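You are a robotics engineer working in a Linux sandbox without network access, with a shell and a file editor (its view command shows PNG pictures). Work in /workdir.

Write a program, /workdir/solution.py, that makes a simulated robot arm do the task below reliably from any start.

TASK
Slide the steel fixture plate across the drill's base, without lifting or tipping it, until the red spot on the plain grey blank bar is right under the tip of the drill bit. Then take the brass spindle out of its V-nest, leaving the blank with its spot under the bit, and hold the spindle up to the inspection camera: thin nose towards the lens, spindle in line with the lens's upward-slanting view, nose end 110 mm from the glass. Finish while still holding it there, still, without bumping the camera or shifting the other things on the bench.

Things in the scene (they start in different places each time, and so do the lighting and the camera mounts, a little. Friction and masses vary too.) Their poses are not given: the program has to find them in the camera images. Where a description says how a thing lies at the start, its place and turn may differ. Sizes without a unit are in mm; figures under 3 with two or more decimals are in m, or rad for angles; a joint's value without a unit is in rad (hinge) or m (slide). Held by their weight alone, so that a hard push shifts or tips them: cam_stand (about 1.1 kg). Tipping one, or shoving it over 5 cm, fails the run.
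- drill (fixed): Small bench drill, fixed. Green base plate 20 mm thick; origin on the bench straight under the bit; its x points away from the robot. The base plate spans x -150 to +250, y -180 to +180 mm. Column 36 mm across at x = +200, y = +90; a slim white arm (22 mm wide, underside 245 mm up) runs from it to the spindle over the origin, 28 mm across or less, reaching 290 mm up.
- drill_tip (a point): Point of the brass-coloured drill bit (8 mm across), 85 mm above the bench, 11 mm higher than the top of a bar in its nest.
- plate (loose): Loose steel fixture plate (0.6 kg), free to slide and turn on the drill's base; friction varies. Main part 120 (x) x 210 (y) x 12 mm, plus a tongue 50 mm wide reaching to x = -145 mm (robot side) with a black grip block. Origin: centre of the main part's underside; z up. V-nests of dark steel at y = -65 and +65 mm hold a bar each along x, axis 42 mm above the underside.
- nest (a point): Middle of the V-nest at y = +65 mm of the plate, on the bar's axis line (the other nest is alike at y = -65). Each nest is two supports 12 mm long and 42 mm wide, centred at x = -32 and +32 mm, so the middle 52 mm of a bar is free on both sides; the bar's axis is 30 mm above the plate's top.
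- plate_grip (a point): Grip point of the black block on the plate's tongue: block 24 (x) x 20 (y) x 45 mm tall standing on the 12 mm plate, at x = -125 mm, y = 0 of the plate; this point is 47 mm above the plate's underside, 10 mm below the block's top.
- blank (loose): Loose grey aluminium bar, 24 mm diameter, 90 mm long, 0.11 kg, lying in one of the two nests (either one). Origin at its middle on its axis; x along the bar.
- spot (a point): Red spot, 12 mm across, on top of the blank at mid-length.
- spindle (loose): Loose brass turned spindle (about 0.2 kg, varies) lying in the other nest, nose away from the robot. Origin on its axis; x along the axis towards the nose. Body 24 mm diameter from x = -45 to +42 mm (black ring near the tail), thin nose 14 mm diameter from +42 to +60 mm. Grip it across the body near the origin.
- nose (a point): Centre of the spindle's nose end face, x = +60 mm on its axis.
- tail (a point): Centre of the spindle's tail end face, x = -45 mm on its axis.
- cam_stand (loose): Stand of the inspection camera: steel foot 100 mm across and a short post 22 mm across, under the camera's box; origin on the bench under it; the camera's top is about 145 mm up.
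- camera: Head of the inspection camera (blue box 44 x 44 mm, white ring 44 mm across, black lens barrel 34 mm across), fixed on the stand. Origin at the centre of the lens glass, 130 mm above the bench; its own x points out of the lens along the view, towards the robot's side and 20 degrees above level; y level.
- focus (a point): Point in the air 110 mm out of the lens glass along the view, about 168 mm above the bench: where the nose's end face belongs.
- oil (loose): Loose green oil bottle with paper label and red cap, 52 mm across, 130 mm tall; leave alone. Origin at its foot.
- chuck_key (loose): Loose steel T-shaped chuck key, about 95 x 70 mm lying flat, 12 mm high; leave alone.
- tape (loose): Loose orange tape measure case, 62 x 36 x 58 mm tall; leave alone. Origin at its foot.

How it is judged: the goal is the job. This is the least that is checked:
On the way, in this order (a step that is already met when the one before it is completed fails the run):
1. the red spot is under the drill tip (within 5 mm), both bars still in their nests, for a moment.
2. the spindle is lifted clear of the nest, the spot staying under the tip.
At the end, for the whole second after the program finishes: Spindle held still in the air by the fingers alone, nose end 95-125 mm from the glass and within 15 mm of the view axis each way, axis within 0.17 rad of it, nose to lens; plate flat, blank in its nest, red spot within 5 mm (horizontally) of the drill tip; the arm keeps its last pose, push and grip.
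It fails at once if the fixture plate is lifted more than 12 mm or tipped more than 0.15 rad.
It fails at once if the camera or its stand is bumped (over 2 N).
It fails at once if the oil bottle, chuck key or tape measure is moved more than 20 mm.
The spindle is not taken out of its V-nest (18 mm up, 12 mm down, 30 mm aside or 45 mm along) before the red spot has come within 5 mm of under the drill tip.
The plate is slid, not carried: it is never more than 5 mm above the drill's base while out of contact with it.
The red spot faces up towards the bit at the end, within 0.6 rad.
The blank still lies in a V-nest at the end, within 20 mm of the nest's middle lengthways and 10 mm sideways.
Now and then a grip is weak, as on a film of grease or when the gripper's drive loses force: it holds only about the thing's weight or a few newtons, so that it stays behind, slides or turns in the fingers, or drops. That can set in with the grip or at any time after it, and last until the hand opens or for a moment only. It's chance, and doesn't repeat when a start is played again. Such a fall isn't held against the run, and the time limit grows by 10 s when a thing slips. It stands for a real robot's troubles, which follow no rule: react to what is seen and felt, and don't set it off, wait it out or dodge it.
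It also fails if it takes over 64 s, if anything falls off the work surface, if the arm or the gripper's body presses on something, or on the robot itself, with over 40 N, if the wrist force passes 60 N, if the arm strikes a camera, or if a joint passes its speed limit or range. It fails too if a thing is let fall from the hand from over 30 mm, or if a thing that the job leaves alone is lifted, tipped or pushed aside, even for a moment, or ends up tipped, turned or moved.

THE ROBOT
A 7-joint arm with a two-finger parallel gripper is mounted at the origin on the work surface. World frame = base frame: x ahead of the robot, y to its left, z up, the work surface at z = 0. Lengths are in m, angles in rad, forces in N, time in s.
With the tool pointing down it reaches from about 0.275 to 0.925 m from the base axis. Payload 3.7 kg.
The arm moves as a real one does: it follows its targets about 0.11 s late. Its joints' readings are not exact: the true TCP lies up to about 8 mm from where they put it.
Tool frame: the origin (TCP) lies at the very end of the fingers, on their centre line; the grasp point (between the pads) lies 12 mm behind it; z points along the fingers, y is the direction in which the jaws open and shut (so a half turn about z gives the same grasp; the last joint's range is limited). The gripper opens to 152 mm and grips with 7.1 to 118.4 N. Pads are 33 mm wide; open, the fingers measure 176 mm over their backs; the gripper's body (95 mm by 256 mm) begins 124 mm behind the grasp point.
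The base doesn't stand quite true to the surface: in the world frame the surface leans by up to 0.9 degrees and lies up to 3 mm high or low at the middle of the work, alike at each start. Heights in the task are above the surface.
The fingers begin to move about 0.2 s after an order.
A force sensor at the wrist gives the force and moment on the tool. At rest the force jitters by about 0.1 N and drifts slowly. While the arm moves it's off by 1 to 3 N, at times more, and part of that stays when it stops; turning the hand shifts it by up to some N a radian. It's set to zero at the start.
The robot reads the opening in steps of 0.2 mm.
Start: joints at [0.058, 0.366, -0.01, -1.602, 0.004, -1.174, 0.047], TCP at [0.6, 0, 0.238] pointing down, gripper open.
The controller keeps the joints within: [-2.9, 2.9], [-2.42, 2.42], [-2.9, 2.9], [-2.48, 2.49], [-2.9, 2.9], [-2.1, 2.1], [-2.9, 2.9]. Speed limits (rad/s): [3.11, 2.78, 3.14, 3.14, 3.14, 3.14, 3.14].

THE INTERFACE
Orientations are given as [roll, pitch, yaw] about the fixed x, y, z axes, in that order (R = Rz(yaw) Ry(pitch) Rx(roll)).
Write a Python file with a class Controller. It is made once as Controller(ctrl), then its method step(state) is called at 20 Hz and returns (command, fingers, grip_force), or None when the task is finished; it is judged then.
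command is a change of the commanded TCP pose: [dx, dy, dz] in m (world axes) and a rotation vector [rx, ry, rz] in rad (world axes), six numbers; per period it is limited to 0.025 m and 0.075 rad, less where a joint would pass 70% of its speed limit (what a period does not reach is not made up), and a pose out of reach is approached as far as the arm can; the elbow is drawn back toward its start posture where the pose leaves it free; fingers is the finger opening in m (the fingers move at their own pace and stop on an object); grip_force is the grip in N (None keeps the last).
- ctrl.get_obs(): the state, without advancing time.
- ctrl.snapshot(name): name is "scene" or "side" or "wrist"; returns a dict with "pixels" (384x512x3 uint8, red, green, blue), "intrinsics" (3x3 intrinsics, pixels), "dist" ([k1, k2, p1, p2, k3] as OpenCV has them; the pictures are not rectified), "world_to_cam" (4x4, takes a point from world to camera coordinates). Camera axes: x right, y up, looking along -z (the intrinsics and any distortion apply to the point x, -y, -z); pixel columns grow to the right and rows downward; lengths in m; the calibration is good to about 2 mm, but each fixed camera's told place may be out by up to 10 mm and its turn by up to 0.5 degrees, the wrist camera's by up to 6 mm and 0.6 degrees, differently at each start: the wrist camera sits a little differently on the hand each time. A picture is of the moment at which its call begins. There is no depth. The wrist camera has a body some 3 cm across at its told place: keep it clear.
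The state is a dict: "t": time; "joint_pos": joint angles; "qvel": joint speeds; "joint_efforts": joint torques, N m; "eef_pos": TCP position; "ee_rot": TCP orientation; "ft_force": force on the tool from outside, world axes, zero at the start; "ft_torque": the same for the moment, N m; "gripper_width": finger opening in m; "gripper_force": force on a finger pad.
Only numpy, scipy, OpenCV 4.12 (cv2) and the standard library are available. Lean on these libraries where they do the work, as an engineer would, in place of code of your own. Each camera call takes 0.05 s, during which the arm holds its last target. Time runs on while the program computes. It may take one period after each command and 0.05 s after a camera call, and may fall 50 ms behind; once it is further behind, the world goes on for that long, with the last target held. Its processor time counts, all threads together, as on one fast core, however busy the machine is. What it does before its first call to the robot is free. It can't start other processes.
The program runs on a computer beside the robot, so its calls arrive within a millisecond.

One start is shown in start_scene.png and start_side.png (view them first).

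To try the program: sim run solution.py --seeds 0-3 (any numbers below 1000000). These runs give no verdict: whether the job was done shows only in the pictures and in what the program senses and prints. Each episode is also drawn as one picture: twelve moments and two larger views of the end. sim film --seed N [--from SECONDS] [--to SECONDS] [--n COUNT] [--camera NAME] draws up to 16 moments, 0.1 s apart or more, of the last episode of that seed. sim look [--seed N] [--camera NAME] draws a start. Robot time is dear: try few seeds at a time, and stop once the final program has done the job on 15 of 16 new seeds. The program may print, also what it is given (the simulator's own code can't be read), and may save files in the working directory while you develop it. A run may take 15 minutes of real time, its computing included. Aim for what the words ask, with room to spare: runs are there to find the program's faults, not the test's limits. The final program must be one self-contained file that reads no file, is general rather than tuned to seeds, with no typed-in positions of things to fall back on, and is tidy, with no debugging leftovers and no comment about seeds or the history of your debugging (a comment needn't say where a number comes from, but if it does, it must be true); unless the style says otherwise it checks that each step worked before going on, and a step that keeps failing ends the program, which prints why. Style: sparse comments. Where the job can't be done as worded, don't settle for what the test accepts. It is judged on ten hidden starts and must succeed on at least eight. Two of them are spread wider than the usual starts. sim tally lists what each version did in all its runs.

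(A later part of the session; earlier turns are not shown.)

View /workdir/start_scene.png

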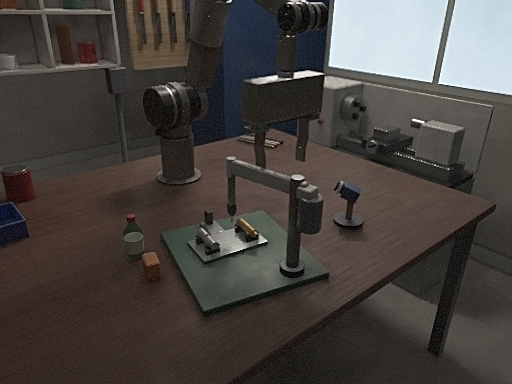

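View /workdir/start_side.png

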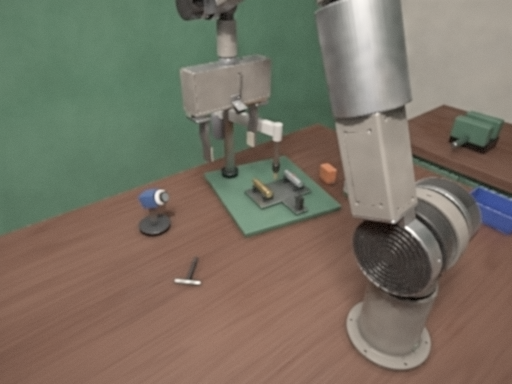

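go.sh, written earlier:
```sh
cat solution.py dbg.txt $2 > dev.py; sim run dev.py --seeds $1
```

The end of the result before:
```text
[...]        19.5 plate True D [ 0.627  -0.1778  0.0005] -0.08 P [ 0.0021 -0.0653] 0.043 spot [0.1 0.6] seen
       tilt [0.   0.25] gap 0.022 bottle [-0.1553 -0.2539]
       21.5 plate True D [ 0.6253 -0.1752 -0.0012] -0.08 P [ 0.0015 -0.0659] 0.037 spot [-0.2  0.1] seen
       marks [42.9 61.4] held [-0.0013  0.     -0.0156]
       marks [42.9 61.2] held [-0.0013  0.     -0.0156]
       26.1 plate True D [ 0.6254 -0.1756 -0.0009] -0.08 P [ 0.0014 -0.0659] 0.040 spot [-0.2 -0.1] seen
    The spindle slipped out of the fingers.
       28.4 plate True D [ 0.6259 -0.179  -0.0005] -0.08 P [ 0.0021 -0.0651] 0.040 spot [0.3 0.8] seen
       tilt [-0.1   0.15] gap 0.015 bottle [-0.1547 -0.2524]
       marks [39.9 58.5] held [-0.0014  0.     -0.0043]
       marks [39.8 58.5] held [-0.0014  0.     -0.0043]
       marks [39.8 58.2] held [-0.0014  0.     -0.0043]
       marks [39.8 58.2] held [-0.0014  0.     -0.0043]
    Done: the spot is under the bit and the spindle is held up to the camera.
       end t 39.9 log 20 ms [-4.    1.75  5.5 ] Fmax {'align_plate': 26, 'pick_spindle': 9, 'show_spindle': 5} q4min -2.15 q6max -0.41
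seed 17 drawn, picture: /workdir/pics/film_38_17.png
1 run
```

```bash
cd /workdir; sim film --seed 12 --from 36 --to 44.8 --n 12 --camera wrist; sim film --seed 12 --from 41 --to 44.8 --n 8 --camera side
```

```text
picture: /workdir/pics/part_3_12.png
picture: /workdir/pics/part_4_12.png
```

View /workdir/pics/part_3_12.png

View /workdir/pics/part_4_12.png

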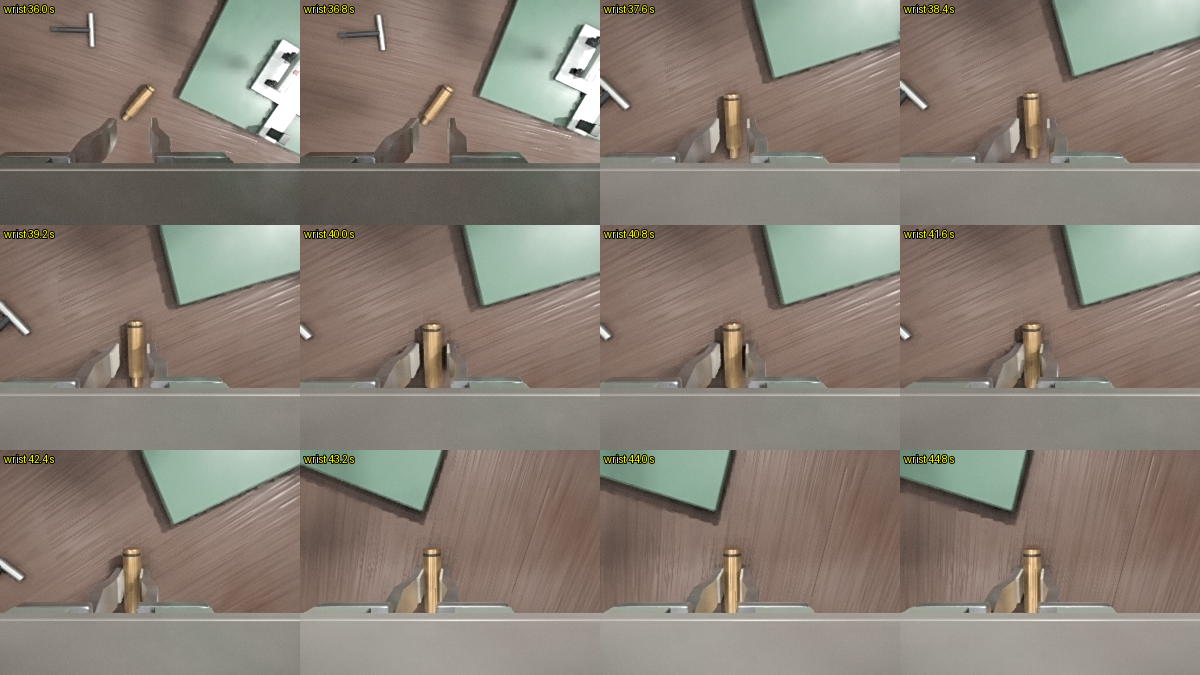

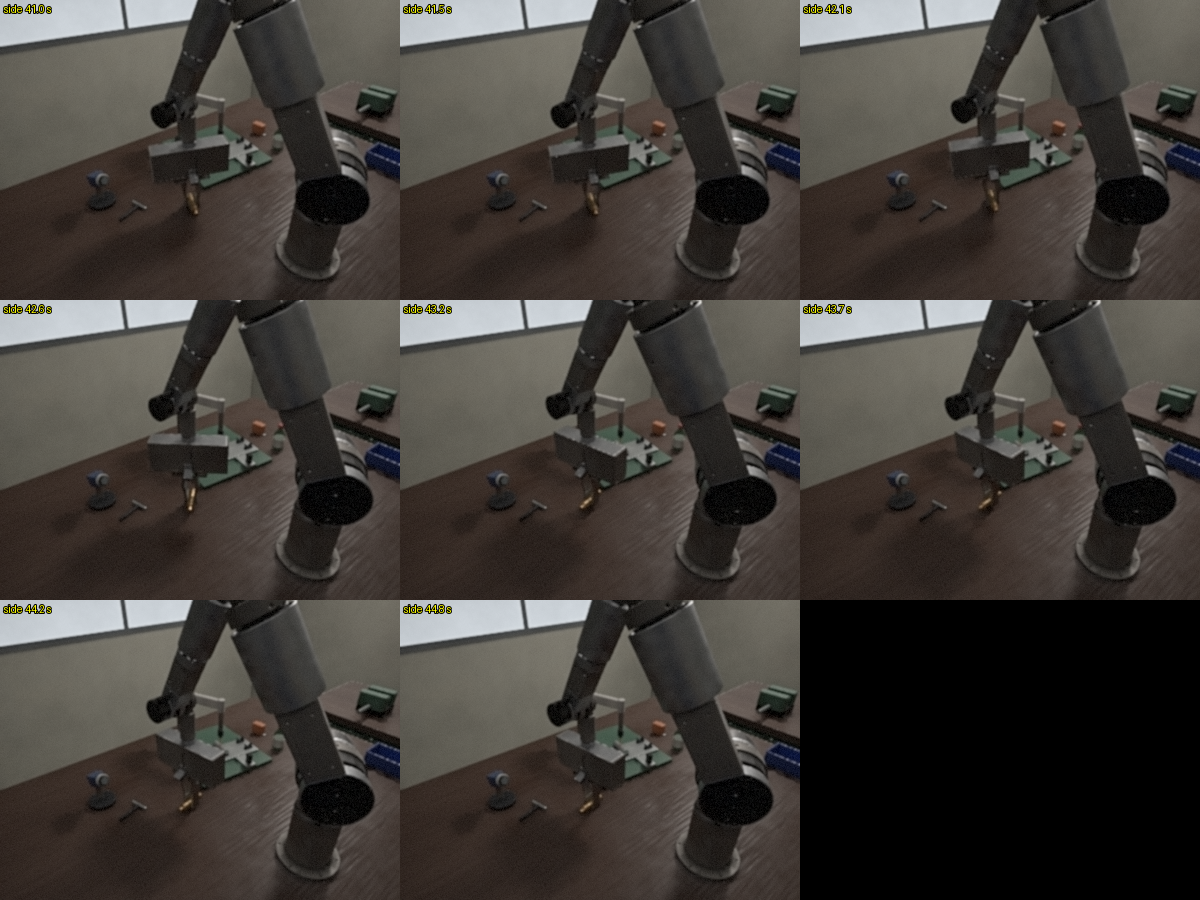

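```bash
cd /workdir && cat -n solution.py | sed -n 1,420p
```

```bash
cd /workdir && cat -n solution.py | sed -n 420,800p; cat go.sh dbg.txt back.txt
```

```text
     1	"""Slide the fixture under the drill, then show the spindle to the inspection camera.
     2	
     3	Poses are 4x4 matrices. Things are located by fitting the outlines of their known
     4	shapes to wrist-camera pictures, always anew from close by before the hand acts.
     5	"""
     6	from collections import namedtuple
     7	from itertools import product
     8	
     9	import cv2
    10	import numpy as np
    11	from numpy.linalg import inv, norm
    12	from scipy.optimize import least_squares
    13	from scipy.spatial.transform import Rotation
    14	
    15	cv2.setNumThreads(1)
    16	
    17	
    18	# ---------------------------------------------------------------- geometry
    19	
    20	def pose(xyz=(0, 0, 0), rpy=(0, 0, 0)):
    21	    T = np.eye(4)
    22	    T[:3, :3] = Rotation.from_euler("xyz", rpy).as_matrix()
    23	    T[:3, 3] = xyz
    24	    return T
    25	
    26	
    27	def twist(v):
    28	    T = np.eye(4)
    29	    T[:3, :3] = cv2.Rodrigues(np.array(v[3:], float))[0]
    30	    T[:3, 3] = v[:3]
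    31	    return T
    32	
    33	
    34	def difference(A, B):
    35	    """Shift and rotation vector, in world axes, that take pose A to pose B."""
    36	    return np.r_[B[:3, 3] - A[:3, 3], Rotation.from_matrix(B[:3, :3] @ A[:3, :3].T).as_rotvec()]
    37	
    38	
    39	def displaced(T, v):
    40	    M = twist(v)
    41	    M[:3, :3] = M[:3, :3] @ T[:3, :3]
    42	    M[:3, 3] += T[:3, 3]
    43	    return M
    44	
    45	
    46	def raised(T, height):
    47	    return pose((0, 0, height)) @ T
    48	
    49	
    50	def apply(T, points):
    51	    return np.asarray(points) @ T[:3, :3].T + T[:3, 3]
    52	
    53	
    54	def heading(T):
    55	    return np.arctan2(T[1, 0], T[0, 0])
    56	
    57	
    58	def bearing(T):
    59	    return np.arctan2(T[1, 3], T[0, 3])
    60	
    61	
    62	def unrolled(T):
    63	    return pose(T[:3, 3], (0, -np.arcsin(T[2, 0]), heading(T)))
    64	
    65	
    66	def lean_limit(point):
    67	    """How far the hand may lean back at bench level before the elbow runs out of range."""
    68	    return np.interp(norm(point[:2]), (.28, .33, .43), (-.1, .05, .2))
    69	
    70	
    71	def hand(xyz, yaw=0.0, pitch=0.0, roll=0.0):
    72	    """Tool pointing down; positive pitch leans it back, positive roll to the right."""
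    73	    return pose(xyz, (roll, 0, yaw)) @ pose(rpy=(np.pi, -pitch, 0))
    74	
    75	
    76	def box(x, y, z):
    77	    return np.array(list(product(x, y, z)), float)
    78	
    79	
    80	def rod(axis, span, radius, at=(0, 0)):
    81	    a = np.linspace(0, 2 * np.pi, 32, endpoint=False)
    82	    ring = np.c_[at[0] + radius * np.cos(a), at[1] + radius * np.sin(a)]
    83	    return np.vstack([np.insert(ring, "xyz".index(axis), s, axis=1) for s in span])
    84	
    85	
    86	def beads(a, b, radius):
    87	    n = 2 + int(norm(np.subtract(b, a)) / .008)
    88	    return np.c_[np.linspace(a, b, n), np.full(n, radius)]
    89	
    90	
    91	# ---------------------------------------------------------------- shapes
    92	
    93	# A convex solid, the colour channel in which it outshines its background, and what hides it.
    94	Part = namedtuple("Part", "solid channel hidden")
    95	
    96	BASE_TOP, BAR_RADIUS, NEST_Y, NEST_Z = .02, .012, .065, .042
    97	BASE = box((-.15, .25), (-.18, .18), (0, BASE_TOP))
    98	BIT = np.vstack([rod("z", (.092, .115), .004), (0, 0, .085)])
    99	CHUCK = np.vstack([rod("z", (.125, .153), .0133), rod("z", (.113,), .006)])
   100	QUILL = rod("z", (.152, .24), .011)
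   101	COLUMN = rod("z", (BASE_TOP, .3), .03, (.2, .09))
   102	ARM = np.vstack([rod("z", (.24, .29), .014, at) for at in ((0, 0), (.2, .09))])
   103	DRILL_SOLIDS = [BIT, CHUCK, QUILL, COLUMN, ARM]
   104	DRILL = [Part(BASE, "paint", DRILL_SOLIDS), Part(CHUCK, "dark", [QUILL, ARM])]
   105	
   106	SLAB = box((-.06, .06), (-.105, .105), (.012,))
   107	TONGUE = box((-.145, -.06), (-.025, .025), (.012,))
   108	BLOCK = box((-.137, -.113), (-.01, .01), (.012, .057))
   109	BLOCK_GRIP = (-.125, 0, .047)
   110	BARS = [rod("x", (-.05, .064), .013, (y, NEST_Z)) for y in (-NEST_Y, NEST_Y)]
   111	PLATE = [Part(SLAB, "steel", BARS + [TONGUE, BLOCK]), Part(TONGUE, "steel", [SLAB, BLOCK])]
   112	SPOT = [Part(rod("z", (0,), .006), "red", [])]
   113	SPOT_Z = NEST_Z + BAR_RADIUS + .001
   114	
   115	# The brass outline shows slightly slimmer than the part is.
   116	BODY = rod("x", (-.0447, .0417), .0116)
   117	NOSE = rod("x", (.0417, .0597), .0066)
   118	SPINDLE = [Part(BODY, "brass", [NOSE]), Part(NOSE, "brass", [BODY])]
   119	BALANCE = .002
   120	
   121	LENS = pose((.055, 0, .13), (0, -np.radians(20), 0))
   122	CASE = apply(LENS, box((-.081, -.0304), (-.0215, .0215), (-.0215, .0215)))
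   123	RING = apply(LENS, rod("x", (-.0203, -.0122), .0223))
   124	BARREL = apply(LENS, rod("x", (-.0122, 0), .017))
   125	GLASS = apply(LENS, rod("x", (0,), .0142))
   126	HEAD = [Part(CASE, "case", [RING, BARREL]), Part(RING, "light", [BARREL]), Part(GLASS, "light", [])]
   127	SHOWN = LENS @ pose((.11 + .06, 0, 0), (0, 0, np.pi))
   128	
   129	# Centre and half size, in the tool frame, of fingers, finger roots, body, wrist camera and wrist.
   130	HAND_BOXES = np.array([
   131	    (0, 0, -.025, .017, .034, .025),
   132	    (0, 0, -.093, .022, .062, .043),
   133	    (0, 0, -.19, .0475, .128, .054),
   134	    (.08, .022, -.243, .02, .02, .02),
   135	    (0, 0, -.37, .055, .055, .13)])
   136	HELD_BOX = (.006, 0, -.012, .056, .012, .012)
   137	
   138	OPEN, AJAR, NARROW = .152, .046, .04
   139	LIGHT_GRIP, FIRM_GRIP = 12, 70
   140	BACK = pose((0, 0, -.045))
   141	TRIES = 4
   142	
   143	
   144	# ---------------------------------------------------------------- vision
   145	
   146	class View:
   147	    def __init__(self, shot, tool=None, width=0.0, mount_shift=(0, 0, 0)):
   148	        self.K = np.array(shot["intrinsics"])
   149	        self.rgb = cv2.undistort(shot["pixels"], self.K, np.array(shot["dist"])).astype(np.float32)
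   150	        self.T = np.diag([1., -1, -1, 1]) @ shot["world_to_cam"]
   151	        self.tool, self.own = tool, []
   152	        if tool is not None:
   153	            self.T = self.T @ pose(-tool[:3, :3] @ mount_shift)
   154	            self.own = [apply(tool, s) for s in self.hand_solids(width / 2)]
   155	        r, g, b = cv2.split(self.rgb)
   156	        light = (r + g + b) / 3
   157	        level = light + 10
   158	        red, brass = r - 2 * g + b, .35 * r + .65 * g - b
   159	        self.ch = dict(paint=g - r, steel=2 * r - g, case=b - (r + g) / 2, red=red, brass=brass,
   160	                       light=light, dark=-light, greenness=(g - r) / level, blueness=(b - r) / level,
   161	                       redness=red / level, yellowness=np.minimum(g - b - .7 * (r - g), 2 * (r - g)) / level)
   162	
   163	    @staticmethod
   164	    def hand_solids(half):
   165	        solids = [box((-.05, .021), (-.2, .2), (-.136,))]
   166	        for s in (-1, 1):
   167	            pad = (s * half, s * (half + .013))
   168	            solids.append(box((-.018, .018), pad, (.001, -.04)))
   169	            solids.append(np.vstack([box((-.018, .018), pad, (-.03,)),
   170	                                     box((-.02, .02), (s * half, s * (half + .04)), (-.08, -.136))]))
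   171	        return solids
   172	
   173	    def project(self, points):
   174	        p = apply(self.T, points) @ self.K.T
   175	        return p[..., :2] / np.maximum(p[..., 2:], 1e-3)
   176	
   177	    def on_plane(self, uv, frame, height):
   178	        """Point of `frame`, at the given height, that is seen at a pixel; and its depth."""
   179	        C = inv(self.T @ frame)
   180	        ray = C[:3, :3] @ inv(self.K) @ [*uv, 1]
   181	        depth = (height - C[2, 3]) / ray[2]
   182	        return C[:3, 3] + depth * ray, depth
   183	
   184	    def sample(self, image, uv):
   185	        return cv2.remap(image, uv.astype(np.float32), None, cv2.INTER_LINEAR)
   186	
   187	    def visible(self, solids=(), grow=2):
   188	        mask = np.ones(self.rgb.shape[:2], np.uint8)
   189	        for solid in [*solids, *self.own]:
   190	            solid = solid[apply(self.T, solid)[:, 2] > .01]
   191	            if len(solid):
   192	                cv2.fillConvexPoly(mask, cv2.convexHull(np.round(self.project(solid)).astype(np.int32)), 0)
   193	        return cv2.erode(mask, np.ones((2 * grow + 1,) * 2, np.uint8))
   194	
   195	    def match(self, T, part, reach, others):
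   196	        """Picture edges near a part's outline, as rows of model point, normal and offset."""
   197	        corners = self.project(apply(T, part.solid))
   198	        i = cv2.convexHull(corners.astype(np.float32), returnPoints=False)[:, 0]
   199	        j = np.roll(i, -1)
   200	        d = corners[j] - corners[i]
   201	        length = norm(d, axis=1) + 1e-9
   202	        end = np.cumsum(length)
   203	        s = np.arange(0, end[-1], np.clip(end[-1] / 200, 1.5, 8))
   204	        k = np.searchsorted(end, s)
   205	        u = ((end[k] - s) / length[k])[:, None]
   206	        points = part.solid[i[k]] * u + part.solid[j[k]] * (1 - u)
   207	        normal = d[k][:, ::-1] * (1, -1) / length[k, None]
   208	        uv = self.project(apply(T, points))
   209	
   210	        mask = self.visible([apply(T, h) for h in part.hidden] + others)
   211	        keep = np.all((uv > 4) & (uv < np.array(mask.shape[::-1]) - 5), axis=1)
   212	        keep[keep] = mask[tuple(np.round(uv[keep]).astype(int).T[::-1])] > 0
   213	        points, normal, uv = points[keep], normal[keep], uv[keep]
   214	        if not len(uv):
   215	            return np.zeros((0, 6)), 0
   216	
   217	        offsets = np.arange(-reach - 1.5, reach + 1.6, .5)
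   218	        line = uv[:, None] + offsets[:, None] * normal[:, None]
   219	        along = normal[:, None, ::-1] * (1, -1)
   220	        profile = sum(self.sample(self.ch[part.channel], line + m * along) for m in (-1, 0, 1)) / 3
   221	        fall, offsets = profile[:, :-4] - profile[:, 4:], offsets[2:-2]
   222	        k = 1 + np.argmax((fall * (1 - .4 * (offsets / reach) ** 2))[:, 1:-1], axis=1)
   223	        a, b, c = (fall[np.arange(len(k)), k + m] for m in (-1, 0, 1))
   224	        shift = offsets[k] + .5 * np.clip(.5 * (a - c) / np.minimum(a - 2 * b + c, -1e-6), -1, 1)
   225	        return np.c_[points, normal, np.sum(uv * normal, axis=1) + shift][b > 6], len(uv)
   226	
   227	    def fit(self, bodies, reaches=(6, 3, 2), others=()):
   228	        """Refine (parts, pose, spread) bodies; all after the first are posed relative to it.
   229	
   230	        Returns, for each, the pose and the share of its visible outline that was found.
   231	        """
   232	        spread = np.array([b[2] for b in bodies], float)
   233	        free = spread > 0
   234	
   235	        def poses(x):
   236	            v = np.zeros(spread.shape)
   237	            v[free] = x * spread[free]
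   238	            return [b[1] @ twist(w) for b, w in zip(bodies, v)]
   239	
   240	        def placed(x):
   241	            first, *rest = poses(x)
   242	            return [first] + [first @ T for T in rest]
   243	
   244	        def errors(x):
   245	            return [np.sum(self.project(apply(T, r[:, :3])) * r[:, 3:5], axis=1) - r[:, 5]
   246	                    for T, r in zip(placed(x), rows)]
   247	
   248	        def residual(x):
   249	            e = np.concatenate(errors(x)) / soft
   250	            return np.r_[np.sign(e) * soft * np.sqrt(np.log1p(e ** 2)), x]
   251	
   252	        x = np.zeros(free.sum())
   253	        for reach in reaches:
   254	            found = [[self.match(T, p, reach, list(others)) for p in b[0]] for b, T in zip(bodies, placed(x))]
   255	            rows = [np.vstack([r for r, _ in f]) for f in found]
   256	            soft = .25 * reach
   257	            x = least_squares(residual, x, method="lm", ftol=1e-3, max_nfev=6 * (len(x) + 1)).x
   258	        shares = [np.sum(np.abs(e) < 1) / max(sum(n for _, n in f), 12) for e, f in zip(errors(x), found)]
   259	        return list(zip(poses(x), shares))
   260	
   261	    def blobs(self, channel, threshold, frame, height, sizes):
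   262	        """Colour patches of a plausible size, as (point of `frame` at that height, depth, pixels)."""
   263	        mask = (self.ch[channel] > threshold).astype(np.uint8)
   264	        for operation in (cv2.MORPH_CLOSE, cv2.MORPH_OPEN):
   265	            mask = cv2.morphologyEx(mask, operation, np.ones((3, 3), np.uint8))
   266	        _, labels, stats, centres = cv2.connectedComponentsWithStats(mask)
   267	        for n in 1 + np.flatnonzero(stats[1:, cv2.CC_STAT_AREA] > 8):
   268	            point, depth = self.on_plane(centres[n], frame, height)
   269	            size = np.sqrt(stats[n, cv2.CC_STAT_AREA]) * depth / self.K[0, 0]
   270	            if sizes[0] < size < sizes[1] and .2 < norm(apply(frame, point)[:2]) < 1.1:
   271	                yield point, depth, np.argwhere(labels == n)[:, ::-1]
   272	
   273	
   274	def find_pads(views, width):
   275	    """How far, in the tool frame, the pads appear from their true place; and the edges' mean strength.
   276	
   277	    Only the hand's own edges stay put from picture to picture.
   278	    """
   279	    tensor = 0
   280	    for v in views:
   281	        gx, gy = (cv2.Sobel(v.rgb, -1, *d, scale=1 / 8) for d in ((1, 0), (0, 1)))
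   282	        t = np.dstack([(gx * gx).sum(2), 2 * (gx * gy).sum(2), (gy * gy).sum(2)])
   283	        tensor += t / (t[..., :1] + t[..., 2:] + 150) / len(views)
   284	    view, points, weights = views[0], [], []
   285	    for s in (-1, 1):
   286	        y = s * width / 2
   287	        front, rear = (.016, y, 0), (-.016, y, 0)
   288	        for a, b, n in ((front, (.016, y + s * .011, 0), 10), (front, (.016, y, -.04), 8),
   289	                        (front, rear, 16), (rear, (-.016, y, -.04), 14)):
   290	            d = np.diff(view.project(apply(view.tool, [a, b])), axis=0)[0]
   291	            points.extend(np.linspace(a, b, n + 2)[1:-1])
   292	            weights.extend([np.array([d[1] ** 2, -d[0] * d[1], d[0] ** 2]) / (d @ d)] * n)
   293	    best = np.zeros(3)
   294	    for step, n in ((.001, 9), (.00025, 4)):
   295	        shifts = best + box(*[np.arange(-n, n + 1) * step] * 3)
   296	        uv = view.project(apply(view.tool, shifts[:, None] + points))
   297	        score = (view.sample(tensor, uv) * weights).sum(2).mean(1)
   298	        best = shifts[score.argmax()]
   299	    return best, score.max()
   300	
   301	
   302	def find_coloured(views, *look):
   303	    """The patch on which most cameras agree, as the nearest of them places it."""
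   304	    found = [b for v in views for b in v.blobs(*look)]
   305	    best = max(found, default=None, key=lambda b: sum(norm(b[0] - c[0]) < .05 for c in found) - .1 * b[1])
   306	    return None if best is None else best[0]
   307	
   308	
   309	def flat_grid(xs, ys, z):
   310	    return np.stack(np.meshgrid(xs, ys, [z]), -1)[:, :, 0]
   311	
   312	
   313	def search_flat(evidence, xs, ys, boxes, border):
   314	    """Place and turn at which a union of rectangles best covers a top view's positive evidence."""
   315	    step = xs[1] - xs[0]
   316	    n = int((max(norm(b[:, :2], axis=1).max() for b in boxes) + border) / step)
   317	    cells = flat_grid(*[np.arange(-n, n + 1) * step] * 2, 0)
   318	    best = (-np.inf,)
   319	    for yaw in np.arange(-.9, .91, .05):
   320	        p = apply(pose(rpy=(0, 0, -yaw)), cells)[..., :2]
   321	        out = np.min([np.maximum(b.min(0)[:2] - p, p - b.max(0)[:2]).max(-1) for b in boxes], axis=0)
   322	        shape = np.where(np.abs(out) < border, -np.sign(out), 0).astype(np.float32)
   323	        _, score, _, (i, j) = cv2.minMaxLoc(cv2.matchTemplate(evidence, shape, cv2.TM_CCORR))
   324	        best = max(best, (score, xs[i + n], ys[j + n], yaw))
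   325	    return pose((best[1], best[2], 0), (0, 0, best[3]))
   326	
   327	
   328	def find_drill(views):
   329	    xs, ys = np.arange(0, 1.25, .008), np.arange(-.8, .8, .008)
   330	    grid = flat_grid(xs, ys, BASE_TOP)
   331	    evidence = sum(v.sample(np.clip(v.ch["greenness"] * 8, -1, 1), v.project(grid)) for v in views)
   332	    rough = search_flat(evidence, xs, ys, [BASE], .045)
   333	    return views[0].fit([(DRILL[:1], rough, (.02, .02, .005, .015, .015, .05))], (12, 6, 3, 2))[0]
   334	
   335	
   336	def find_plate(view, drill):
   337	    xs, ys = np.arange(-.33, .3, .004), np.arange(-.32, .32, .004)
   338	    grey = np.clip(1.5 - np.abs(view.ch["greenness"] + .02) * 14, -1, 1)
   339	    grey *= view.visible([apply(drill, s) for s in DRILL_SOLIDS])
   340	    evidence = view.sample(grey, view.project(apply(drill, flat_grid(xs, ys, BASE_TOP + .012))))
   341	    return raised(search_flat(evidence, xs, ys, [SLAB, TONGUE], .025), BASE_TOP)
   342	
   343	
   344	def find_spot(view, drill, plate):
   345	    """The red spot in the plate's frame, or None."""
   346	    frame = drill @ plate
   347	    line = np.vstack([box(np.arange(-.024, .025, .001), y + np.arange(-.005, .006, .001), [SPOT_Z])
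   348	                      for y in (-NEST_Y, NEST_Y)])
   349	    solids = [apply(drill, s) for s in DRILL_SOLIDS]
   350	    red = cv2.GaussianBlur(view.ch["red"] * view.visible(solids, 0), None, 2.5)
   351	    score = view.sample(red, view.project(apply(frame, line))[None])[0]
   352	    if score.max() < 12:
   353	        return None
   354	    start = frame @ pose(line[score.argmax()])
   355	    (spot, share), = view.fit([(SPOT, start, (.005, .005, 0, 0, 0, 0))], (3, 2), solids)
   356	    return apply(inv(frame), spot[:3, 3]) if share > .4 else None
   357	
   358	
   359	def find_stand(view, surface, near, headings):
   360	    starts = [surface @ pose((*near[:2], 0), (0, 0, a)) for a in headings]
   361	    fits = [view.fit([(HEAD, T, (.02, .02, .005, 0, 0, .3))], (10, 6, 4, 2))[0] for T in starts]
   362	    return max(fits, key=lambda f: f[1])
   363	
   364	
   365	def brass_patches(views, drill, near):
   366	    found = [b for v in views for b in v.blobs("yellowness", .07, drill, .03, (.02, .07))]
   367	    return sorted(found, key=lambda b: norm(apply(drill, b[0])[:2] - near[:2]))
   368	
   369	
   370	def resting_point(view, uv, drill, plate):
   371	    """Where, in the drill's frame, a bar's axis seen at this pixel lies, given what is under it."""
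   372	    for frame, solid in ((plate, SLAB), (np.eye(4), BASE)):
   373	        point, _ = view.on_plane(uv, drill @ frame, solid[:, 2].max() + BAR_RADIUS)
   374	        if np.all((solid.min(0)[:2] < point[:2]) & (point[:2] < solid.max(0)[:2])):
   375	            return apply(frame, point)
   376	    return view.on_plane(uv, drill, BAR_RADIUS)[0]
   377	
   378	
   379	def find_spindle(view, drill, plate, nest, near):
   380	    """Pose of a spindle lying in full view, or None."""
   381	    clear = view.visible([apply(drill, s) for s in DRILL_SOLIDS], 0)
   382	    for _, _, pixels in brass_patches([view], drill, near):
   383	        dx, dy, u, v = cv2.fitLine(pixels.astype(np.float32), cv2.DIST_L2, 0, .01, .01)[:, 0]
   384	        along = (pixels - (u, v)) @ (dx, dy)
   385	        share = (along - along.min()) / np.ptp(along)
   386	        line = [np.array((u, v)) + (along.min() + k * np.ptp(along)) * np.array((dx, dy)) for k in (.06, .5, .94)]
   387	        # The thinner end is the nose.
   388	        if np.sum(share < .16) < np.sum(share > .84):
   389	            line.reverse()
   390	        in_nest, _ = view.on_plane(line[1], nest, 0)
   391	        if abs(in_nest[0] - .007) < .02 and abs(in_nest[1]) < .006:
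   392	            return nest @ pose((in_nest[0] - .007, 0, 0))
   393	        tail, middle, nose = (resting_point(view, p, drill, plate) for p in line)
   394	        if middle[2] > max(tail[2], nose[2]) - .001:
   395	            tail, nose = (view.on_plane(p, drill, middle[2])[0] for p in line[::2])
   396	        axis = nose - tail
   397	        if .075 < norm(axis) < .105 and clear[tuple(pixels.T[::-1])].mean() > .9:
   398	            angles = (0, -np.arcsin(axis[2] / norm(axis)), np.arctan2(axis[1], axis[0]))
   399	            return drill @ pose((tail + nose) / 2, angles) @ pose((-.007, 0, 0))
   400	    return None
   401	
   402	
   403	def find_marks(view, held):
   404	    """Where along its axis the held spindle's shoulder and nose end appear.
   405	
   406	    Reflections make its sides unreliable. Sliding moves both marks, turning mainly the shoulder.
   407	    """
   408	    def edge(channel, middle, y, z):
   409	        xs = middle + np.arange(-.012, .012, .0001)
   410	        points = np.stack(np.broadcast_arrays(xs[:, None], y, z), -1)
   411	        profile = view.sample(view.ch[channel], view.project(apply(view.tool @ held, points))).mean(1)
   412	        return xs[8:-8][np.argmax(profile[:-16] - profile[16:])]
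   413	
   414	    a = np.linspace(-.7, .7, 15)
   415	    return np.array([edge("light", .042, BAR_RADIUS * np.sin(a), BAR_RADIUS * np.cos(a)),
   416	                     edge("brass", .06, .006 * a, 0)])
   417	
   418	
   419	# ---------------------------------------------------------------- control
   420
```

```text
   420	
   421	class Failure(Exception):
   422	    pass
   423	
   424	
   425	class Dropped(Exception):
   426	    pass
   427	
   428	
   429	class Controller:
   430	    def __init__(self, ctrl):
   431	        self.ctrl = ctrl
   432	        self.program = self.job()
   433	        self.opening, self.force = OPEN, LIGHT_GRIP
   434	        self.state = self.target = None
   435	        self.drill = self.plate = self.spot = self.stand = self.bottle = None
   436	        self.spindle = self.held = self.marks = None
   437	        self.mount_shift = np.zeros(3)
   438	
   439	    def step(self, state):
   440	        self.state = state
   441	        try:
   442	            return next(self.program), self.opening, self.force
   443	        except StopIteration:
   444	            print("Done: the spot is under the bit and the spindle is held up to the camera.")
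   445	        except Failure as reason:
   446	            print("Stopped:", reason)
   447	        return None
   448	
   449	    def job(self):
   450	        self.target = self.tool
   451	        yield from self.survey()
   452	        yield from self.locate_stand()
   453	        yield from self.align_plate()
   454	        for _ in range(TRIES + 1):
   455	            try:
   456	                if (yield from self.pick_spindle()) and (yield from self.show_spindle()):
   457	                    return
   458	            except Dropped:
   459	                print("The spindle slipped out of the fingers.")
   460	                yield from self.search_spindle()
   461	        raise Failure("the spindle could not be picked up and kept in the fingers")
   462	
   463	    # Sensing
   464	
   465	    @property
   466	    def tool(self):
   467	        return pose(self.state["eef_pos"], self.state["ee_rot"])
   468	
   469	    @property
   470	    def load(self):
   471	        return np.array(self.state["ft_force"])
   472	
   473	    @property
   474	    def nest(self):
   475	        return self.drill @ self.plate @ pose((0, -np.sign(self.spot[1]) * NEST_Y, NEST_Z))
   476	
   477	    @property
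   478	    def spot_error(self):
   479	        return norm(apply(self.plate, self.spot)[:2])
   480	
   481	    def look(self, corrected=True):
   482	        self.state = self.ctrl.get_obs()
   483	        return View(self.ctrl.snapshot("wrist"), self.tool, self.state["gripper_width"],
   484	                    self.mount_shift * corrected)
   485	
   486	    def look_around(self):
   487	        return [self.look()] + [View(self.ctrl.snapshot(name)) for name in ("side", "scene")]
   488	
   489	    def track_plate(self, view):
   490	        """Update drill, plate and spot from one picture; False if the plate was not seen."""
   491	        def refine(plate, reaches):
   492	            return view.fit([(DRILL, self.drill, (.005, .005, .004, .004, .004, .01)),
   493	                             (PLATE, plate, (.01, .01, 0, 0, 0, .05))],
   494	                            reaches, [apply(self.drill, s) for s in (ARM, COLUMN)])
   495	
   496	        fits = None if self.plate is None else refine(self.plate, (7, 4, 2))
   497	        if fits is None or fits[1][1] < .6:
   498	            fits = refine(find_plate(view, self.drill), (10, 6, 3, 2))
   499	        if min(share for _, share in fits) < .45:
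   500	            return False
   501	        self.drill, self.plate = (T for T, _ in fits)
   502	        spot = find_spot(view, self.drill, self.plate)
   503	        if spot is not None:
   504	            self.spot = spot
   505	        return self.spot is not None
   506	
   507	    def see_plate(self):
   508	        for _ in range(TRIES):
   509	            view = self.look()
   510	            if self.track_plate(view):
   511	                return view
   512	            yield from self.wait(.1)
   513	        raise Failure("the fixture plate is not to be seen")
   514	
   515	    # Moving
   516	
   517	    def command(self, goal):
   518	        change = difference(self.target, goal)
   519	        self.target = goal
   520	        yield change
   521	        if self.held is not None and self.state["gripper_width"] < .018:
   522	            raise Dropped
   523	
   524	    def wait(self, seconds):
   525	        for _ in range(round(seconds * 20)):
   526	            yield from self.command(self.target)
   527	
   528	    def path(self, goal, speed):
   529	        start, change = self.target, difference(self.target, goal)
   530	        extent = max(norm(change[:3]), .35 * norm(change[3:]))
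   531	        duration = max(extent / speed, np.sqrt(extent / speed), .15)
   532	        for u in np.linspace(0, 1, 1 + int(np.ceil(duration * 20)))[1:]:
   533	            yield displaced(start, change * u ** 3 * (10 - 15 * u + 6 * u * u))
   534	
   535	    def move(self, goal, speed=.22):
   536	        limit = max(20, norm(self.load) + 12)
   537	        for T in self.path(goal, speed):
   538	            yield from self.command(T)
   539	            if norm(self.load) > limit:
   540	                yield from self.command(self.tool)
   541	                raise Failure("the hand ran into something")
   542	
   543	    def settle(self, tolerance=.002):
   544	        """Wait for the arm to arrive, making up for what speed limits have left out."""
   545	        yield from self.wait(.25)
   546	        for tick in range(30):
   547	            error = difference(self.tool, self.target)
   548	            off = max(norm(error[:3]), .15 * norm(error[3:]))
   549	            # Smaller errors come from sticking joints; steering against them only makes the arm hunt.
   550	            if off > .005:
   551	                yield .15 * error
   552	            elif tick > 10 or off < tolerance and np.abs(self.state["qvel"]).max() < .03:
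   553	                return
   554	            else:
   555	                yield from self.wait(.05)
   556	
   557	    def lower(self, goal, limit):
   558	        """Move slowly to the goal; on meeting resistance, back off a little and return False."""
   559	        unloaded, down = self.load, goal[:3, 3] - self.target[:3, 3]
   560	        down /= norm(down)
   561	        for T in [*self.path(goal, .03), goal, goal, goal]:
   562	            yield from self.command(T)
   563	            if (unloaded - self.load) @ down > limit:
   564	                yield from self.command(pose(-.002 * down) @ self.tool)
   565	                yield from self.wait(.3)
   566	                return False
   567	        return True
   568	
   569	    def set_fingers(self, opening):
   570	        self.opening = opening
   571	        yield from self.wait(.3)
   572	        for _ in range(30):
   573	            before = self.state["gripper_width"]
   574	            yield from self.wait(.1)
   575	            if abs(self.state["gripper_width"] - before) < .0003:
   576	                return
   577	
   578	    def grip(self, width, force):
   579	        """Close gently on a thing of known width; True if it is between the pads."""
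   580	        self.force = 10
   581	        for _ in range(25):
   582	            self.opening = max(self.opening - .0025, 0)
   583	            yield from self.wait(.05)
   584	            if self.state["gripper_width"] < width + .002:
   585	                break
   586	        self.opening = 0
   587	        yield from self.wait(.15)
   588	        self.force = force
   589	        yield from self.wait(.3)
   590	        return abs(self.state["gripper_width"] - width) < .004
   591	
   592	    def release(self):
   593	        self.held = None
   594	        yield from self.set_fingers(AJAR)
   595	
   596	    # Keeping clear
   597	
   598	    def obstacles(self):
   599	        """Spheres, as rows of centre and radius."""
   600	        groups = [(self.drill, beads((0, 0, .1), (0, 0, .28), .014)),
   601	                  (self.drill, beads((0, 0, .256), (.2, .09, .256), .013)),
   602	                  (self.drill, beads((0, 0, .28), (.2, .09, .28), .013)),
   603	                  (self.drill, beads((.2, .09, .02), (.2, .09, .28), .025)),
   604	                  (self.drill, beads((.24, .11, .19), (.24, .11, .26), .055)),
   605	                  (self.stand, beads((-.01, 0, .105), (.04, 0, .125), .033)),
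   606	                  (self.stand, beads((0, 0, -.02), (0, 0, 0), .05))]
   607	        if self.bottle is not None:
   608	            groups += [(self.bottle, beads((0, 0, .02), (0, 0, .09), .028)),
   609	                       (self.bottle, beads((0, 0, .1), (0, 0, .12), .015))]
   610	        if self.spot is not None:
   611	            plate, y = self.drill @ self.plate, self.spot[1]
   612	            groups += [(plate, beads((-.125, 0, .02), (-.125, 0, .047), .016)),
   613	                       (plate, beads((-.04, y, NEST_Z), (.04, y, NEST_Z), BAR_RADIUS))]
   614	        return np.vstack([np.c_[apply(T, b[:, :3]), b[:, 3]] for T, b in groups])
   615	
   616	    def clearance(self, poses, spheres):
   617	        boxes = HAND_BOXES if self.held is None else np.vstack([HAND_BOXES, HELD_BOX])
   618	        gaps = []
   619	        for T in poses:
   620	            outside = np.abs(apply(inv(T), spheres[:, :3])[:, None] - boxes[:, :3]) - boxes[:, 3:]
   621	            gaps.append(np.min(norm(np.maximum(outside, 0), axis=2) - spheres[:, 3:]))
   622	        return min(gaps)
   623	
   624	    def travel(self, goal, speed=.22):
   625	        """Go to a pose directly, round the front of the drill, or over everything."""
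   626	        def withdrawn(T):
   627	            local = inv(self.drill) @ T
   628	            local[0, 3], local[2, 3] = min(local[0, 3], -.17), max(local[2, 3], .13)
   629	            return self.drill @ local
   630	
   631	        def aloft(T):
   632	            return raised(T, max(.33 - T[2, 3], 0))
   633	
   634	        def gap(route):
   635	            legs = zip([start, *route], route)
   636	            return self.clearance([displaced(A, u * difference(A, B)) for A, B in legs
   637	                                   for u in np.linspace(0, 1, 14)], spheres)
   638	
   639	        start, spheres = self.target, self.obstacles()
   640	        routes = [[goal], [withdrawn(start), goal], [withdrawn(goal), goal],
   641	                  [withdrawn(start), withdrawn(goal), goal], [aloft(start), aloft(goal), goal]]
   642	        wanted = min(.035, self.clearance([start, goal], spheres) - .003)
   643	        route = next((r for r in routes if gap(r) >= wanted), None) or max(routes, key=gap)
   644	        if gap(route) < .004:
   645	            raise Failure("there is no free way for the hand")
   646	        for T in route:
   647	            yield from self.move(T, speed)
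   648	
   649	    # Finding things
   650	
   651	    def survey(self):
   652	        x, y, _ = self.target[:3, 3]
   653	        own = [self.look(corrected=False)]
   654	        yield from self.move(hand((x, y, .33)))
   655	        for back in (.15, .2, .08):
   656	            own.append(self.look(corrected=False))
   657	            yield from self.move(hand((x - back, y, .34), pitch=.35))
   658	            yield from self.settle(.005)
   659	            own.append(self.look(corrected=False))
   660	            offset, strength = find_pads(own, self.state["gripper_width"])
   661	            if strength < .3:
   662	                continue
   663	            self.mount_shift = -offset
   664	            views = self.look_around()
   665	            self.drill, share = find_drill(views)
   666	            head = find_coloured(views, "blueness", .18, self.drill, .11, (.03, .08))
   667	            if share > .5 and head is not None:
   668	                break
   669	        else:
   670	            raise Failure("the finger pads, the drill or the inspection camera are not to be seen")
   671	        self.stand = self.drill @ pose((*head[:2], 0))
   672	        self.stand = self.stand @ pose(rpy=(0, 0, np.pi + bearing(self.stand) - heading(self.stand)))
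   673	        self.find_bottle(views)
   674	        yield from self.set_fingers(AJAR)
   675	
   676	    def find_bottle(self, views):
   677	        caps = [cap for view in views for cap, _, _ in view.blobs("redness", .5, self.drill, .122, (.015, .04))]
   678	        cap = min(caps, key=norm, default=None)
   679	        if cap is not None and .2 < norm(cap[:2]) < .5:
   680	            self.bottle = self.drill @ pose((*cap[:2], 0))
   681	
   682	    def locate_stand(self):
   683	        """Measure the camera from above, until two views agree."""
   684	        measured = False
   685	        for attempt in range(TRIES):
   686	            yield from self.travel(self.stand @ hand((.11 + .02 * attempt, -.01, .19), np.pi, .1 * attempt))
   687	            yield from self.settle(.005)
   688	            view = self.look()
   689	            head = find_coloured([view], "blueness", .18, self.stand, .12, (.03, .09))
   690	            if head is None:
   691	                continue
   692	            turns = (-.1, .1) if measured else np.arange(-1.2, 1.21, .2)
   693	            stand, share = find_stand(view, self.stand, head, turns)
   694	            change = np.abs(difference(self.stand, stand))
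   695	            agreed = measured and change[:3].max() < .01 and change[5] < .05
   696	            measured = share > .5
   697	            if measured:
   698	                self.stand = displaced(stand, difference(stand, self.stand) / 2) if agreed else stand
   699	                if agreed:
   700	                    return
   701	        raise Failure("the inspection camera could not be measured")
   702	
   703	    def overlook_plate(self):
   704	        for y in (0, .07, -.07):
   705	            yield from self.travel(self.drill @ hand((-.16, y, .2), pitch=.22))
   706	            yield from self.settle(.005)
   707	            view = self.look()
   708	            if self.track_plate(view):
   709	                self.find_bottle([view])
   710	                return
   711	        raise Failure("the fixture plate or its red spot is not to be seen")
   712	
   713	    def search_spindle(self):
   714	        """Find a spindle that has fallen, once it has come to rest, and put right a shifted plate."""
   715	        near = self.target[:3, 3]
   716	        self.held, self.opening = None, AJAR
   717	        for attempt in range(2 * TRIES):
   718	            frame = pose((*near[:2], 0), (0, 0, np.arctan2(near[1], near[0])))
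   719	            aside = (0, .05, -.05)[attempt % 3]
   720	            above = [frame @ hand((-.03, aside, z)) for z in (.2, .26, .34)]
   721	            spheres = self.obstacles()
   722	            yield from self.travel(next((T for T in above if self.clearance([T], spheres) > .04), above[-1]))
   723	            yield from self.settle(.005)
   724	            views = self.look_around()
   725	            seen = brass_patches(views[:1], self.drill, near) or brass_patches(views, self.drill, near)
   726	            if not seen:
   727	                continue
   728	            near = apply(self.drill, seen[0][0])
   729	            first, second = (find_spindle(v, self.drill, self.plate, self.nest, near) for v in (views[0], self.look()))
   730	            if first is None or second is None:
   731	                continue
   732	            change = difference(first, second)
   733	            if norm(change[:3]) < .002 and norm(change[3:]) < .1:
   734	                self.spindle = second
   735	                if self.track_plate(views[0]) and self.spot_error > .003:
   736	                    yield from self.align_plate()
   737	                return
   738	        raise Failure("the fallen spindle was not found at rest")
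   739	
   740	    # The plate
   741	
   742	    def block_grasp(self):
   743	        plate = self.drill @ self.plate
   744	        return plate @ hand(BLOCK_GRIP, pitch=lean_limit(apply(plate, BLOCK_GRIP))) @ pose((-.002, 0, .014))
   745	
   746	    def align_plate(self):
   747	        yield from self.overlook_plate()
   748	        nested = self.spindle is None or self.in_nest(self.spindle)
   749	        for _ in range(TRIES):
   750	            yield from self.travel(raised(self.block_grasp(), .045))
   751	            yield from self.settle()
   752	            yield from self.see_plate()
   753	            if self.spot_error < .002:
   754	                break
   755	            yield from self.lower(self.block_grasp(), 8)
   756	            yield from self.settle(.001)
   757	            unloaded = self.load[2]
   758	            if (yield from self.grip(.02, LIGHT_GRIP)):
   759	                yield from self.slide_plate(unloaded)
   760	            yield from self.release()
   761	            yield from self.move(raised(self.target, .05))
   762	            yield from self.settle(.004)
   763	            yield from self.see_plate()
   764	            if self.spot_error < .002:
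   765	                break
   766	            print(f"The spot is {1000 * self.spot_error:.1f} mm off; gripping the plate again.")
   767	        else:
   768	            raise Failure("the spot could not be brought under the bit")
   769	        if nested:
   770	            self.spindle = self.nest
   771	
   772	    def slide_plate(self, unloaded):
   773	        """Steer the spot towards the bit and open the fingers as it arrives.
   774	
   775	        The joints stick when they stop or reverse, so the approach is made in one go.
   776	        """
   777	        yield from self.see_plate()
   778	        # With the spindle on the left, this turn keeps the hand clear of the drill's arm.
   779	        turn = np.clip(heading(self.plate), .1 if self.spot[1] < 0 else -.1, .2) - heading(self.plate)
   780	        in_hand = gripped = inv(self.tool) @ self.drill @ self.plate
   781	        give, direction = 0.0, None
   782	        for tick in range(1, 300):
   783	            plate = inv(self.drill) @ self.tool @ in_hand
   784	            self.plate = pose((*plate[:2, 3], BASE_TOP), (0, 0, heading(plate)))
   785	            if tick % 8 == 0 and self.spot_error > .003 and self.track_plate(self.look()):
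   786	                in_hand = inv(self.tool) @ self.drill @ self.plate
   787	                if norm(apply(in_hand, BLOCK_GRIP) - apply(gripped, BLOCK_GRIP)) > .007:
   788	                    print("The grip block is slipping in the fingers.")
   789	                    return
   790	            spot = apply(self.plate, self.spot)
   791	            if direction is None or self.spot_error > .0025:
   792	                direction = -spot[:2] / self.spot_error
   793	            if -spot[:2] @ direction < .0015 and abs(turn) < .01 or norm(self.load) > 40:
   794	                return
   795	
   796	            speed = min(.002 * tick, .035, max(1.5 * self.spot_error, .008))
   797	            spin = np.clip(.25 * turn, *np.array([-1, 1]) * min(.001 * tick, .01))
   798	            turn -= spin
   799	            step = direction * speed / 20 * (self.spot_error > .012 or abs(turn) < .01)
   800	            # Give way vertically, keeping a light push on the plate.
cat solution.py dbg.txt $2 > dev.py; sim run dev.py --seeds $1


import pickle as _pk, glob as _gl, time as _tm
np.set_printoptions(precision=4,suppress=True,linewidth=200)
_Base=Controller
class _Ctl:
    def __init__(s,c,o): s.c=c; s.o=o
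    def get_obs(s): return s.c.get_obs()
    def snapshot(s,n):
        st=s.c.get_obs(); sh=s.c.snapshot(n); s.o.shots.append((n,st,sh,dict(drill=s.o.drill,plate=s.o.plate,held=s.o.held,stand=s.o.stand,ms=s.o.mount_shift.copy(),spindle=s.o.spindle))); return sh
_fm=find_marks
def find_marks(v,e):
    r=_fm(v,e); print('   marks',(r*1e3).round(1),'held',e[:3,3]); return r
_fs=find_stand
def find_stand(*a):
    T,q=_fs(*a); print('   stand',T[:3,3],'%.3f q %.2f'%(heading(T),q)); return T,q
_fsp=find_spot
def find_spot(*a):
    r=_fsp(*a); _Base.direct=r is not None; return r
class Controller(_Base):
    def __init__(s,c):
        s.shots=[];s.log=[];s.k=len(_gl.glob('d/r*.pkl'));super().__init__(_Ctl(c,s));s.last=None
    def where(s):
        g=s.program;o=[]
        while g is not None and g.gi_frame is not None: o.append(g.gi_code.co_name); g=g.gi_yieldfrom
        return o
    def track_plate(s,v):
        r=super().track_plate(v)
        if s.spot is not None and not (r and s.opening==0 and s.held is None): print('   %.1f plate'%s.state['t'],r,'D',s.drill[:3,3],'%.2f'%heading(s.drill),'P',s.plate[:2,3],'%.3f'%heading(s.plate),'spot',(apply(s.plate,s.spot)[:2]*1000).round(1),'seen' if s.direct else 'inferred',)
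        return r
    def best_tilt(s,sp):
        t=super().best_tilt(sp); print('   tilt',np.round(t,2),'gap %.3f'%s.clearance([s.spindle_grasp(sp,t)],s.obstacles()),'bottle',None if s.bottle is None else (inv(s.drill)@s.bottle)[:2,3]); return t
    def step(s,st):
        try: r=super().step(st)
        except Exception:
            import traceback; print(traceback.format_exc()); r=None
        w=s.where(); s.log.append((st,s.target,w,s.opening,s.force))
        r=s.tamper(r,w)
        if st['t']>72 or np.linalg.norm(st['ft_force'])>48: r=None
        if r is None:
            s.look_around(); print('   end t %.1f'%st['t'],'log',s.k,'ms',s.mount_shift*1e3,'Fmax',{p:round(max([np.linalg.norm(l[0]['ft_force']) for l in s.log if p in l[2]]+[0])) for p in ('align_plate','pick_spindle','show_spindle')},'q4min %.2f q6max %.2f'%(min(l[0]['joint_pos'][3] for l in s.log),max(l[0]['joint_pos'][5] for l in s.log)))
            _pk.dump((s.shots,s.log),open(f'd/r{s.k:03d}.pkl','wb'))
        return r
    def tamper(s,r,w): return r

_C2=Controller
class Controller(_C2):
    n=0
    def show_spindle(s):
        s.n+=1
        if s.n>1: return (yield from super().show_spindle())
        p=apply(s.drill,(-.18,.27,.012)); b=np.arctan2(p[1],p[0])
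        yield from s.travel(hand(p+(0,0,.1),b),.3)
        yield from s.travel(hand(p+(0,0,.03),b+2.6),.35)
        s.opening=.035
        yield from s.wait(.5)
        raise Dropped
```

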